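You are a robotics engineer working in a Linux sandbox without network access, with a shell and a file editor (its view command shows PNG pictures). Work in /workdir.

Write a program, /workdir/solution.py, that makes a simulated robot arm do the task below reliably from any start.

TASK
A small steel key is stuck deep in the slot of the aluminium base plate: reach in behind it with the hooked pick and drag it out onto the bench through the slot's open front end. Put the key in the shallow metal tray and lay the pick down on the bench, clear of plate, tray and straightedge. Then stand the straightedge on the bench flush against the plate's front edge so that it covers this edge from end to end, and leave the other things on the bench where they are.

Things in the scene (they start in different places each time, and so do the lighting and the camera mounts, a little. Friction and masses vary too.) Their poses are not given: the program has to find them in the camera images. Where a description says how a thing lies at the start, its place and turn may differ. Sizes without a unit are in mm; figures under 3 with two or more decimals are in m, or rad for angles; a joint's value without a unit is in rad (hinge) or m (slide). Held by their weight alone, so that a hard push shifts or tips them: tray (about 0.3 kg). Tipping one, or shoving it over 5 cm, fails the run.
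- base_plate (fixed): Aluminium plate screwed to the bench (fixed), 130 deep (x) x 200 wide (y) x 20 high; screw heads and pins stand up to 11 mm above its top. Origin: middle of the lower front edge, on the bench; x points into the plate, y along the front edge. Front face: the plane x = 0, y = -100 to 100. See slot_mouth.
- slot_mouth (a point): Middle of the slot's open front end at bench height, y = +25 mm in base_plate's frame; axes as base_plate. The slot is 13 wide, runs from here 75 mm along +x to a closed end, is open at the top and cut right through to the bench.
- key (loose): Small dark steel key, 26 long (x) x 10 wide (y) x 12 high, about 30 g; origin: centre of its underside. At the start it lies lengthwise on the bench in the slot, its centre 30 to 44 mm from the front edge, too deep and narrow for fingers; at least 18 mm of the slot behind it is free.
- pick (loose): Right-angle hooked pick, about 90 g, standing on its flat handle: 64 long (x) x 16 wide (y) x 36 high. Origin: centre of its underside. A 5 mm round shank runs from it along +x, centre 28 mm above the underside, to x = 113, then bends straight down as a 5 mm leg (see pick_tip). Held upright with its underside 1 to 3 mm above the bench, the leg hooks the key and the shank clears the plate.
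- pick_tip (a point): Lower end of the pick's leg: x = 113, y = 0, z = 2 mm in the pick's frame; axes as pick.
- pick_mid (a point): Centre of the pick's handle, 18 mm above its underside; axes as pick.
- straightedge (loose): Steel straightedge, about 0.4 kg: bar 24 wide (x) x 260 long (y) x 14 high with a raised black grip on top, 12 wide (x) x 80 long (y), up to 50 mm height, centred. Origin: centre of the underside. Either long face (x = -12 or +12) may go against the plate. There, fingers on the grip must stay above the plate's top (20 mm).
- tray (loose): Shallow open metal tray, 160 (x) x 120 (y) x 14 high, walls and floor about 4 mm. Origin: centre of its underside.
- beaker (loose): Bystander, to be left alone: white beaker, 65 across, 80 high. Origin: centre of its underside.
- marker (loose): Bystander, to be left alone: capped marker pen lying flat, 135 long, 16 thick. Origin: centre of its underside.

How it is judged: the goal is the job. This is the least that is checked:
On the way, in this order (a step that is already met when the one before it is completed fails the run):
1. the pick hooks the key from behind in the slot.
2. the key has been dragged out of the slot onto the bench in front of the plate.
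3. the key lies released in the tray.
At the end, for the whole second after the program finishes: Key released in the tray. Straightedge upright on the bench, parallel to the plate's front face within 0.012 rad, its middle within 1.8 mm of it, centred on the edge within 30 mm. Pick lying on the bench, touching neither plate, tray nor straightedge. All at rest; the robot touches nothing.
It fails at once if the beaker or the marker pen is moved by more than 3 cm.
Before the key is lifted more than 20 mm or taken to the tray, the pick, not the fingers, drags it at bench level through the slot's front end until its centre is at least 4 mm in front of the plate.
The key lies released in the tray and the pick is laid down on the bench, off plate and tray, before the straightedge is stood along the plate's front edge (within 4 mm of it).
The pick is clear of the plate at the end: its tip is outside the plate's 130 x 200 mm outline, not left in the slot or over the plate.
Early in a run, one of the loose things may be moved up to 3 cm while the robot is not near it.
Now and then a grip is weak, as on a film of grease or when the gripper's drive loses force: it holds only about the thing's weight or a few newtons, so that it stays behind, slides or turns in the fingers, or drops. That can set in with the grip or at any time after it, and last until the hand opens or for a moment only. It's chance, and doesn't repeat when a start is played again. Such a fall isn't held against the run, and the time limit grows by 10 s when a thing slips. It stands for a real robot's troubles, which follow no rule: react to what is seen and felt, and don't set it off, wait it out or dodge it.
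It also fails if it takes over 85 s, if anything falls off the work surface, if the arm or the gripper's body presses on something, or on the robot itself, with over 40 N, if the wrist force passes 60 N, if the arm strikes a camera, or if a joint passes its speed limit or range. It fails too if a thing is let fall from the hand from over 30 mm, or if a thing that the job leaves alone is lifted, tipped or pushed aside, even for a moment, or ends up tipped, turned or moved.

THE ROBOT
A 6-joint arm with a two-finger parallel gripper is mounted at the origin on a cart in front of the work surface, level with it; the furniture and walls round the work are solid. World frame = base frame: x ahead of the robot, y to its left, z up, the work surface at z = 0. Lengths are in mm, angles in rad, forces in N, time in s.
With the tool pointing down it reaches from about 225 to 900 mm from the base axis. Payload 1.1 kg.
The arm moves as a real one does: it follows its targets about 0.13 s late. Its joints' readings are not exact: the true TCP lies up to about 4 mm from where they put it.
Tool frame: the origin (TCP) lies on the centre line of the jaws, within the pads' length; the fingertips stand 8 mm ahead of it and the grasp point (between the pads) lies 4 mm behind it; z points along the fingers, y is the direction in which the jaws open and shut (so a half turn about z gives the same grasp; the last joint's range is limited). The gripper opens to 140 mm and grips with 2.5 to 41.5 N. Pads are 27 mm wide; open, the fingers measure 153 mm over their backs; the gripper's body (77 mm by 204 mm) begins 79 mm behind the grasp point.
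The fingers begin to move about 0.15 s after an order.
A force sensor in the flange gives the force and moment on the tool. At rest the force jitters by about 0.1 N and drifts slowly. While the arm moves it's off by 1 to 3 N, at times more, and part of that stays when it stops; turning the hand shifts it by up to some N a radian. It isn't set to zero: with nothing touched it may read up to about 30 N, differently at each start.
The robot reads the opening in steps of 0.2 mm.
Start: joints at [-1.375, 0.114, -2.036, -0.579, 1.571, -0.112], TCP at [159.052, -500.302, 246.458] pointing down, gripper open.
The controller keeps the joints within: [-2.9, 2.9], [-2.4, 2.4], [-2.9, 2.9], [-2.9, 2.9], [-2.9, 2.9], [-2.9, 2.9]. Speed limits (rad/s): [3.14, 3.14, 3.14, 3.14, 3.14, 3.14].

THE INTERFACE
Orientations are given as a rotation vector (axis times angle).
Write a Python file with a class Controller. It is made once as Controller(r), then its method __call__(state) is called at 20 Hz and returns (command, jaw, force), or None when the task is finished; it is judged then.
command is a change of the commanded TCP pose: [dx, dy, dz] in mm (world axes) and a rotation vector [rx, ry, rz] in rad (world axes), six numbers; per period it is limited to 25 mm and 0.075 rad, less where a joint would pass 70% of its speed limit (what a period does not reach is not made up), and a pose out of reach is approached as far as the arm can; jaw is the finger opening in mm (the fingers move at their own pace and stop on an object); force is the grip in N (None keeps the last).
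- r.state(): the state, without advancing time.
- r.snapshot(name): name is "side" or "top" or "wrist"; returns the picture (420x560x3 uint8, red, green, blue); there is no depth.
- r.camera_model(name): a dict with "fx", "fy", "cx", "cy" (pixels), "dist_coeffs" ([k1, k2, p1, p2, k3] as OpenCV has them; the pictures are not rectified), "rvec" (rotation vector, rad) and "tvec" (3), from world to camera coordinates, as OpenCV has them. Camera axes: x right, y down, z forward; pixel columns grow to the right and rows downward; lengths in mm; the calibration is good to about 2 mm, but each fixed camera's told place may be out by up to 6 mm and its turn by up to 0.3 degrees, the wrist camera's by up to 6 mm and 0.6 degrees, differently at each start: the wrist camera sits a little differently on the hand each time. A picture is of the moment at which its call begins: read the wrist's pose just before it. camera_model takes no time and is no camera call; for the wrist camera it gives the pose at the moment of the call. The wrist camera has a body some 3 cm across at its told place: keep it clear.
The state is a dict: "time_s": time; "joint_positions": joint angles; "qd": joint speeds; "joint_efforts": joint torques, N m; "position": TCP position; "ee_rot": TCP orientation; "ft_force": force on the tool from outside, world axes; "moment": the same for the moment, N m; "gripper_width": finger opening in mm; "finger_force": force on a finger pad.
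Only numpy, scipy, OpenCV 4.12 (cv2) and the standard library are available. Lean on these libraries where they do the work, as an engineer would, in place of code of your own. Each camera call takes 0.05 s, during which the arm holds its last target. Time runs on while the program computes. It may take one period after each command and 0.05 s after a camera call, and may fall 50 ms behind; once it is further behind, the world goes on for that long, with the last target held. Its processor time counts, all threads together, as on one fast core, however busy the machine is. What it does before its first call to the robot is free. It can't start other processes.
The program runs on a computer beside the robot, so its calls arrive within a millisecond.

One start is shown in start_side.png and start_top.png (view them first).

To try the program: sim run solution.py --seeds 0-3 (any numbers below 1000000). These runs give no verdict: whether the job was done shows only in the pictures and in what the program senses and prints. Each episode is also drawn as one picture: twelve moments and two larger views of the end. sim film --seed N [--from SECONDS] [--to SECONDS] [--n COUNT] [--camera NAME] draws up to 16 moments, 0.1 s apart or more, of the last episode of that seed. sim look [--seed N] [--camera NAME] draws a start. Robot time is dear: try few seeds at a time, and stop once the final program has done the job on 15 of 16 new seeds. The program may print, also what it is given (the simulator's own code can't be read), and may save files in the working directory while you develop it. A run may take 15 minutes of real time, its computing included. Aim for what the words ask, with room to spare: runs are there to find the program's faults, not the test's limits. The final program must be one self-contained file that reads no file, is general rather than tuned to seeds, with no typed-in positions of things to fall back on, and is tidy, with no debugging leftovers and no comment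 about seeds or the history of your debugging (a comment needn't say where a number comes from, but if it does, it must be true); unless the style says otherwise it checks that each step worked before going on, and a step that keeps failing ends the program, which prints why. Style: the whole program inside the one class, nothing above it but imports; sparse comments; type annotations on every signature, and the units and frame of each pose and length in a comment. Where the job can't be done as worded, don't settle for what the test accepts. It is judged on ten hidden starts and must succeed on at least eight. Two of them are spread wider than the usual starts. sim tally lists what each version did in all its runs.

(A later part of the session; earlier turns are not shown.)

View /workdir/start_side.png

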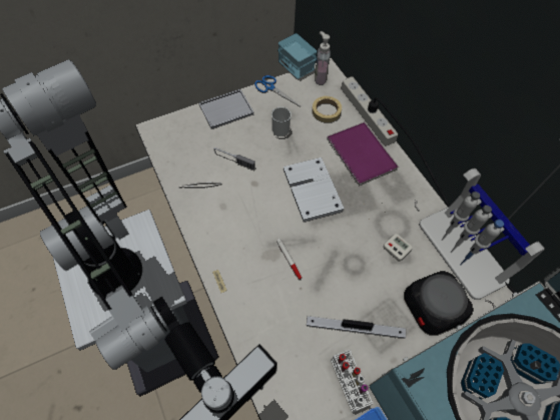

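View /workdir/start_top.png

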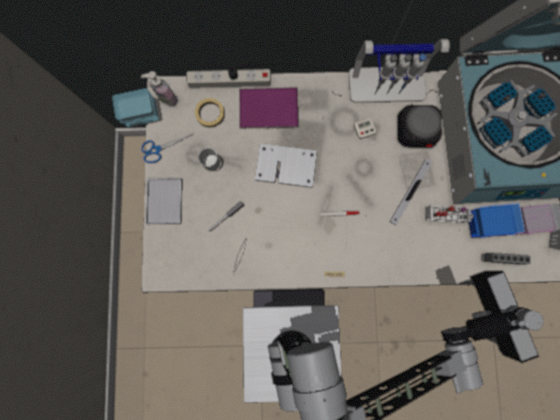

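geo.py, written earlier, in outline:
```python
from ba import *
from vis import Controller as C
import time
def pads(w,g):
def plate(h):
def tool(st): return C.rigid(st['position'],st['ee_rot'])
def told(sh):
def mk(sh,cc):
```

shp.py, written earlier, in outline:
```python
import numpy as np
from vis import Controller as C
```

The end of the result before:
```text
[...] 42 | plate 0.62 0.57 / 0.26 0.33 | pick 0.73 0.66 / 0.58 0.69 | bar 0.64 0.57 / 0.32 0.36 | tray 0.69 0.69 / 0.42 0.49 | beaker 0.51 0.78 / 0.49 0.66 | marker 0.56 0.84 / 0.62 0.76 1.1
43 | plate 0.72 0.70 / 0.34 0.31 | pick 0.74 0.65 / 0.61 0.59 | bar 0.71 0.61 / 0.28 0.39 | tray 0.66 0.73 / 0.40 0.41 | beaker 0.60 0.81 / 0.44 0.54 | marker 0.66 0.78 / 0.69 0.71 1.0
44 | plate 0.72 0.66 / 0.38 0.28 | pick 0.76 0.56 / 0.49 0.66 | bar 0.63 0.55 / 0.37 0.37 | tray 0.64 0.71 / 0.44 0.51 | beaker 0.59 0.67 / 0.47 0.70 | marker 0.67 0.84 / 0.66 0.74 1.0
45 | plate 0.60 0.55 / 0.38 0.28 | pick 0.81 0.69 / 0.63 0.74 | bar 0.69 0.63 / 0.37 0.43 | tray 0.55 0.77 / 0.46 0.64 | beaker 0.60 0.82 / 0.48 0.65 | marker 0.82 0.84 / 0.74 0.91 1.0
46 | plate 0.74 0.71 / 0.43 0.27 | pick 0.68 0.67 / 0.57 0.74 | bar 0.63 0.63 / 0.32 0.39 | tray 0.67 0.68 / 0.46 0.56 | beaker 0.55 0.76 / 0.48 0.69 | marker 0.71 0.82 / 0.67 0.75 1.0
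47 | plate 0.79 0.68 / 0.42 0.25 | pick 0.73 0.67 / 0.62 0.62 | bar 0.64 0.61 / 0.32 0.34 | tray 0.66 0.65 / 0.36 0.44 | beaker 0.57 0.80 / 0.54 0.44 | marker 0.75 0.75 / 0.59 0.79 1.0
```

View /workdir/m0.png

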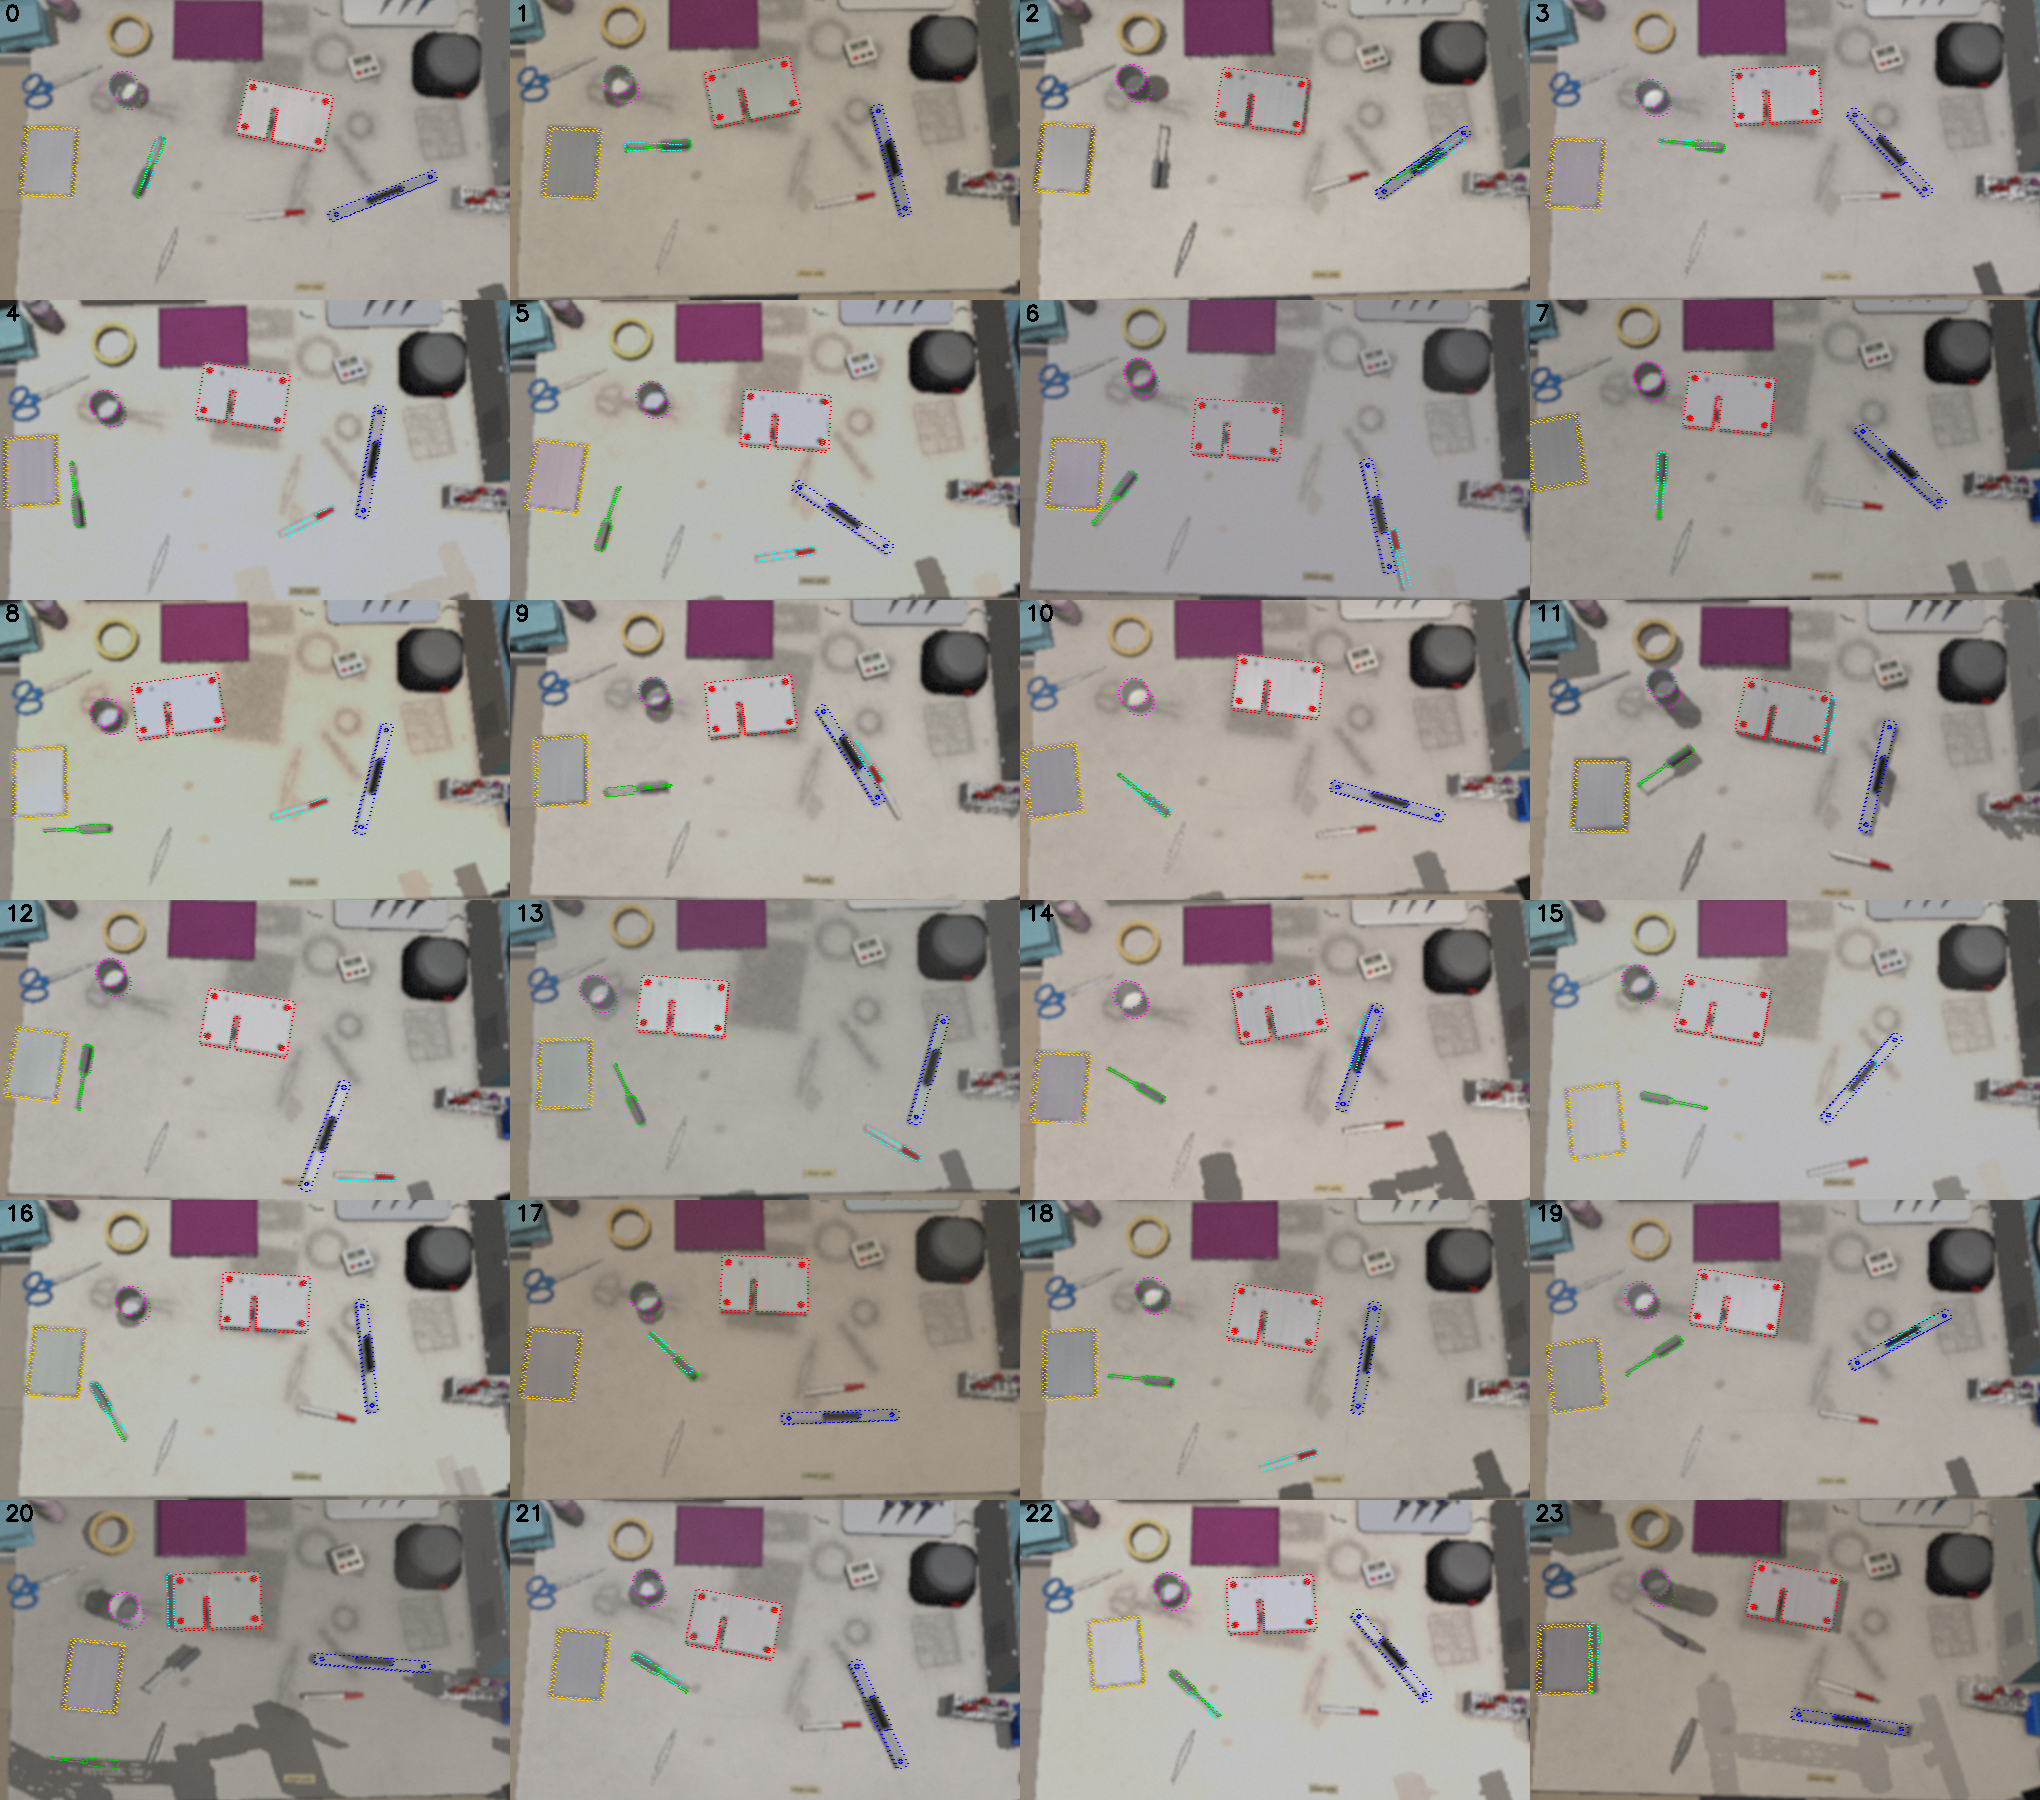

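```bash
cd /workdir; cat > t_w.py <<'E'
from geo import *
from shp import shapes
SH=shapes()
g=np.array([12,3.4,-50.1,3,-.1,12]); ims=[]
for s in ('s8','s20','s24','probe'):
    S=pickle.load(open(f'd/{s}.pkl','rb'))[0]
    W=[sh for sh in S[3:] if sh[0]=='wrist']
    for sh in W:
        v=C.View(sh[3],sh[2],mk(sh,np.zeros(6))); T=tool(sh[1]); v0=v.pose.copy(); pl=lambda x:v0@np.linalg.inv(mk(sh,x))@T; P=pads(sh[1]['gripper_width'],g)
        x,q=c.fit(v,P,lambda x:pl(np.r_[x,0,0,0]),np.zeros(3),[4,4,4],22)
        x,q=c.fit(v,P,pl,np.r_[x,0,0,0],[4,4,4,.006,.006,.006],6)
        print(s,round(sh[1]['gripper_width']),x[:3],x[3:]*1000,round(q,2))
        if sh[1]['gripper_width']<100 and 'cc' not in locals() or sh[1]['gripper_width']<100: cc=x
    for sh in W:
        v=C.View(sh[3],sh[2],mk(sh,cc)); T=tool(sh[1]); w=sh[1]['gripper_width']/2
        for sg in (-1,1): v.hide(np.array([(x,sg*y,z) for x in (-14.5,14.5) for y,z in ((w-1,4.5),(w+7.5,4.5),(w-1,-100),(w+18,-100))]),T)
        v.free[370:]=0
        o=sh[3][...,::-1].copy(); o[v.free==0]//=2; ctr=(T@[30,0,0,1])[:2]; line=s
        for n,col in (('pick',(0,200,0)),('bar',(255,0,0)),('tray',(0,200,255)),('key',(255,0,255))):
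            P=SH[n]; t=time.time()
            cs=c.search(v,P,ctr,[130,130],2 if n=='key' else 3,np.arange(0,P.period,.2 if n=='key' else .05),6); out=[]
            for p,q0 in cs:
                x,q=c.fit(v,P,lambda x:C.frame(*x),p,[3,3,.04],6); out.append((q,x,q,q0))
            out.sort(key=lambda a:-a[0]); b=out[0]; oth=[a for a in out if np.linalg.norm(a[1][:2]-b[1][:2])>6] or [(0,0,0,0)]
            line+=f' | {n} {b[2]:.2f} {b[3]:.2f} / {oth[0][2]:.2f} {oth[0][3]:.2f} {time.time()-t:.2f}'
            if b[2]>.35:
                for p in v.project(P.seen_from(np.linalg.solve(C.frame(*b[1]),v.pose)[:3,3])[0],C.frame(*b[1])): cv2.circle(o,tuple(np.rint(p).astype(int)),1,col,-1)
                cv2.putText(o,f'{n}{b[2]:.2f}',tuple(v.project(np.zeros((1,3)),C.frame(*b[1]))[0].astype(int)+15),0,.6,col,2)
        print(line); ims.append(o)
ims+=[o*0]*5
cv2.imwrite('m.png',np.vstack([np.hstack(ims[i:i+5]) for i in range(0,25,5)]))
E
OMP_NUM_THREADS=1 python3 t_w.py
```

View /workdir/m.png

```text
s8 140 [1.257 3.534 0.133] [ 2.993  0.807 -6.065] 0.88
s8 140 [0.863 4.858 1.757] [2.416 1.102 3.818] 0.82
s8 80 [ 1.324  3.233 -0.319] [ 1.696  0.289 -7.275] 0.88
s8 40 [ 1.593  3.451 -0.078] [ 3.188 -0.662 -6.636] 0.79
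s8 40 [ 1.536  3.466 -0.084] [ 3.18  -0.282 -6.431] 0.78
s8 140 [1.252 3.521 0.102] [ 2.879  0.867 -6.087] 0.87
s8 140 [0.843 4.879 1.773] [2.393 1.146 3.921] 0.83
s8 | pick 0.49 0.55 / 0.44 0.67 0.11 | bar 0.79 0.64 / 0.55 0.40 0.09 | tray 0.19 0.27 / 0.18 0.31 0.10 | key 0.67 0.76 / 0.64 0.70 0.03
s8 | pick 0.51 0.44 / 0.32 0.46 0.10 | bar 0.16 0.23 / 0.12 0.24 0.08 | tray 0.26 0.34 / 0.24 0.32 0.10 | key 0.66 0.71 / 0.64 0.74 0.03
s8 | pick 0.31 0.38 / 0.21 0.38 0.10 | bar 0.20 0.24 / 0.18 0.24 0.08 | tray 0.25 0.34 / 0.23 0.32 0.10 | key 0.58 0.70 / 0.56 0.49 0.03
s8 | pick 0.20 0.51 / 0.19 0.52 0.09 | bar 0.28 0.25 / 0.27 0.24 0.09 | tray 0.23 0.44 / 0.22 0.30 0.10 | key 0.53 0.66 / 0.52 0.52 0.03
s8 | pick 0.18 0.51 / 0.16 0.50 0.10 | bar 0.17 0.35 / 0.16 0.30 0.07 | tray 0.41 0.32 / 0.28 0.31 0.08 | key 0.65 0.61 / 0.63 0.63 0.03
s8 | pick 0.41 0.66 / 0.37 0.72 0.09 | bar 0.27 0.33 / 0.25 0.33 0.08 | tray 0.33 0.32 / 0.29 0.33 0.10 | key 0.63 0.82 / 0.62 0.82 0.03
s8 | pick 0.44 0.67 / 0.31 0.56 0.10 | bar 0.24 0.31 / 0.22 0.36 0.08 | tray 0.71 0.80 / 0.40 0.55 0.11 | key 0.67 0.68 / 0.64 0.67 0.03
s20 140 [-0.721  0.771  0.956] [-3.971  3.59   0.512] 0.85
s20 140 [-0.745  0.825  0.958] [-3.777  3.714  0.636] 0.85
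s20 80 [-0.463  0.103  0.649] [-5.775  2.084 -4.096] 0.87
s20 40 [-0.092  0.004  1.025] [-5.686 -0.377 -5.822] 0.82
s20 40 [-0.08   0.002  1.009] [-5.778 -0.379 -5.613] 0.81
s20 140 [-0.701  0.764  0.973] [-4.022  3.361  0.421] 0.85
s20 140 [-0.713  0.794  1.003] [-3.986  3.36   0.517] 0.85
s20 | pick 0.45 0.57 / 0.33 0.71 0.10 | bar 0.72 0.66 / 0.44 0.44 0.08 | tray 0.20 0.25 / 0.16 0.26 0.10 | key 0.61 0.77 / 0.56 0.77 0.03
s20 | pick 0.55 0.62 / 0.40 0.54 0.09 | bar 0.22 0.34 / 0.20 0.27 0.08 | tray 0.25 0.56 / 0.25 0.44 0.10 | key 0.72 0.90 / 0.63 0.78 0.03
s20 | pick 0.53 0.55 / 0.17 0.47 0.10 | bar 0.16 0.30 / 0.16 0.32 0.08 | tray 0.23 0.43 / 0.22 0.31 0.10 | key 0.78 0.93 / 0.65 0.80 0.03
s20 | pick 0.27 0.48 / 0.23 0.58 0.10 | bar 0.17 0.34 / 0.17 0.30 0.09 | tray 0.29 0.36 / 0.24 0.35 0.11 | key 0.74 0.87 / 0.74 0.93 0.03
s20 | pick 0.24 0.46 / 0.22 0.43 0.10 | bar 0.18 0.26 / 0.17 0.28 0.09 | tray 0.21 0.34 / 0.19 0.32 0.10 | key 0.89 0.92 / 0.81 0.80 0.03
s20 | pick 0.39 0.65 / 0.35 0.56 0.10 | bar 0.21 0.34 / 0.20 0.29 0.08 | tray 0.56 0.76 / 0.27 0.29 0.11 | key 0.71 0.66 / 0.42 0.74 0.03
s20 | pick 0.29 0.72 / 0.27 0.56 0.10 | bar 0.33 0.41 / 0.31 0.33 0.08 | tray 0.57 0.70 / 0.39 0.72 0.10 | key 0.48 0.68 / 0.39 0.65 0.03
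s24 140 [-4.558  5.517 -2.83 ] [-5.231 -2.661  2.435] 0.81
s24 140 [-4.499  5.512 -2.813] [-5.173 -2.914  2.299] 0.82
s24 80 [-4.458  4.896 -3.34 ] [-6.664 -2.203 -2.403] 0.91
s24 40 [-4.416  5.024 -3.308] [-5.396 -1.977 -3.664] 0.8
s24 40 [-4.778  5.242 -0.828] [-3.414 -0.786 -4.548] 0.74
s24 140 [-4.57   5.508 -2.846] [-5.229 -2.418  2.365] 0.81
s24 140 [-4.564  5.5   -2.905] [-5.13  -2.316  2.258] 0.81
s24 0 [ 4.278 -1.495  3.276] [-1.02  -0.192  0.032] 0.27
s24 | pick 0.47 0.54 / 0.46 0.59 0.10 | bar 0.62 0.48 / 0.44 0.39 0.08 | tray 0.19 0.30 / 0.18 0.30 0.11 | key 0.64 0.59 / 0.60 0.79 0.03
s24 | pick 0.26 0.43 / 0.26 0.42 0.10 | bar 0.30 0.31 / 0.28 0.31 0.08 | tray 0.28 0.36 / 0.21 0.40 0.10 | key 0.69 0.88 / 0.58 0.63 0.03
s24 | pick 0.36 0.51 / 0.33 0.55 0.10 | bar 0.18 0.26 / 0.16 0.29 0.08 | tray 0.24 0.36 / 0.19 0.34 0.10 | key 0.91 0.99 / 0.62 0.84 0.03
s24 | pick 0.32 0.52 / 0.30 0.56 0.11 | bar 0.22 0.34 / 0.19 0.31 0.08 | tray 0.25 0.30 / 0.22 0.30 0.10 | key 0.95 0.97 / 0.63 0.65 0.03
s24 | pick 0.25 0.45 / 0.23 0.48 0.10 | bar 0.19 0.29 / 0.17 0.34 0.08 | tray 0.25 0.29 / 0.21 0.29 0.09 | key 0.72 0.57 / 0.66 0.84 0.03
s24 | pick 0.77 0.69 / 0.31 0.56 0.10 | bar 0.19 0.32 / 0.17 0.31 0.08 | tray 0.31 0.44 / 0.26 0.35 0.10 | key 0.63 0.73 / 0.55 0.71 0.03
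s24 | pick 0.34 0.56 / 0.32 0.61 0.10 | bar 0.20 0.29 / 0.20 0.29 0.09 | tray 0.71 0.68 / 0.41 0.37 0.10 | key 0.69 0.64 / 0.58 0.58 0.03
s24 | pick 0.19 0.35 / 0.18 0.38 0.10 | bar 0.20 0.31 / 0.17 0.24 0.09 | tray 0.23 0.21 / 0.22 0.25 0.09 | key 0.50 0.42 / 0.49 0.50 0.03
probe 140 [ 2.919 -1.544  0.333] [-9.057  1.613  1.102] 0.88
probe 140 [ 2.969 -1.595  0.357] [-9.271  1.344  0.85 ] 0.87
probe 140 [ 3.003 -1.589  0.376] [-9.152  1.169  0.804] 0.87
probe 29 [ 3.561 -1.892  0.339] [-9.672 -1.05  -1.777] 0.8
probe 140 [ 2.99  -1.632  0.358] [-9.498  1.263  0.759] 0.87
probe | pick 0.50 0.54 / 0.40 0.69 0.10 | bar 0.72 0.59 / 0.47 0.46 0.08 | tray 0.16 0.37 / 0.15 0.34 0.10 | key 0.58 0.59 / 0.58 0.73 0.03
probe | pick 0.27 0.48 / 0.27 0.47 0.10 | bar 0.20 0.24 / 0.19 0.25 0.08 | tray 0.27 0.29 / 0.26 0.30 0.09 | key 0.69 0.93 / 0.65 0.62 0.03
probe | pick 0.29 0.59 / 0.26 0.43 0.09 | bar 0.24 0.31 / 0.23 0.32 0.08 | tray 0.23 0.33 / 0.22 0.34 0.09 | key 0.82 0.91 / 0.65 0.63 0.03
probe | pick 0.29 0.48 / 0.22 0.43 0.09 | bar 0.12 0.26 / 0.11 0.26 0.07 | tray 0.22 0.31 / 0.20 0.28 0.09 | key 0.70 0.94 / 0.63 0.63 0.03
probe | pick 0.81 0.77 / 0.37 0.72 0.10 | bar 0.25 0.31 / 0.24 0.36 0.07 | tray 0.18 0.30 / 0.17 0.35 0.10 | key 0.67 0.66 / 0.67 0.66 0.03
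```

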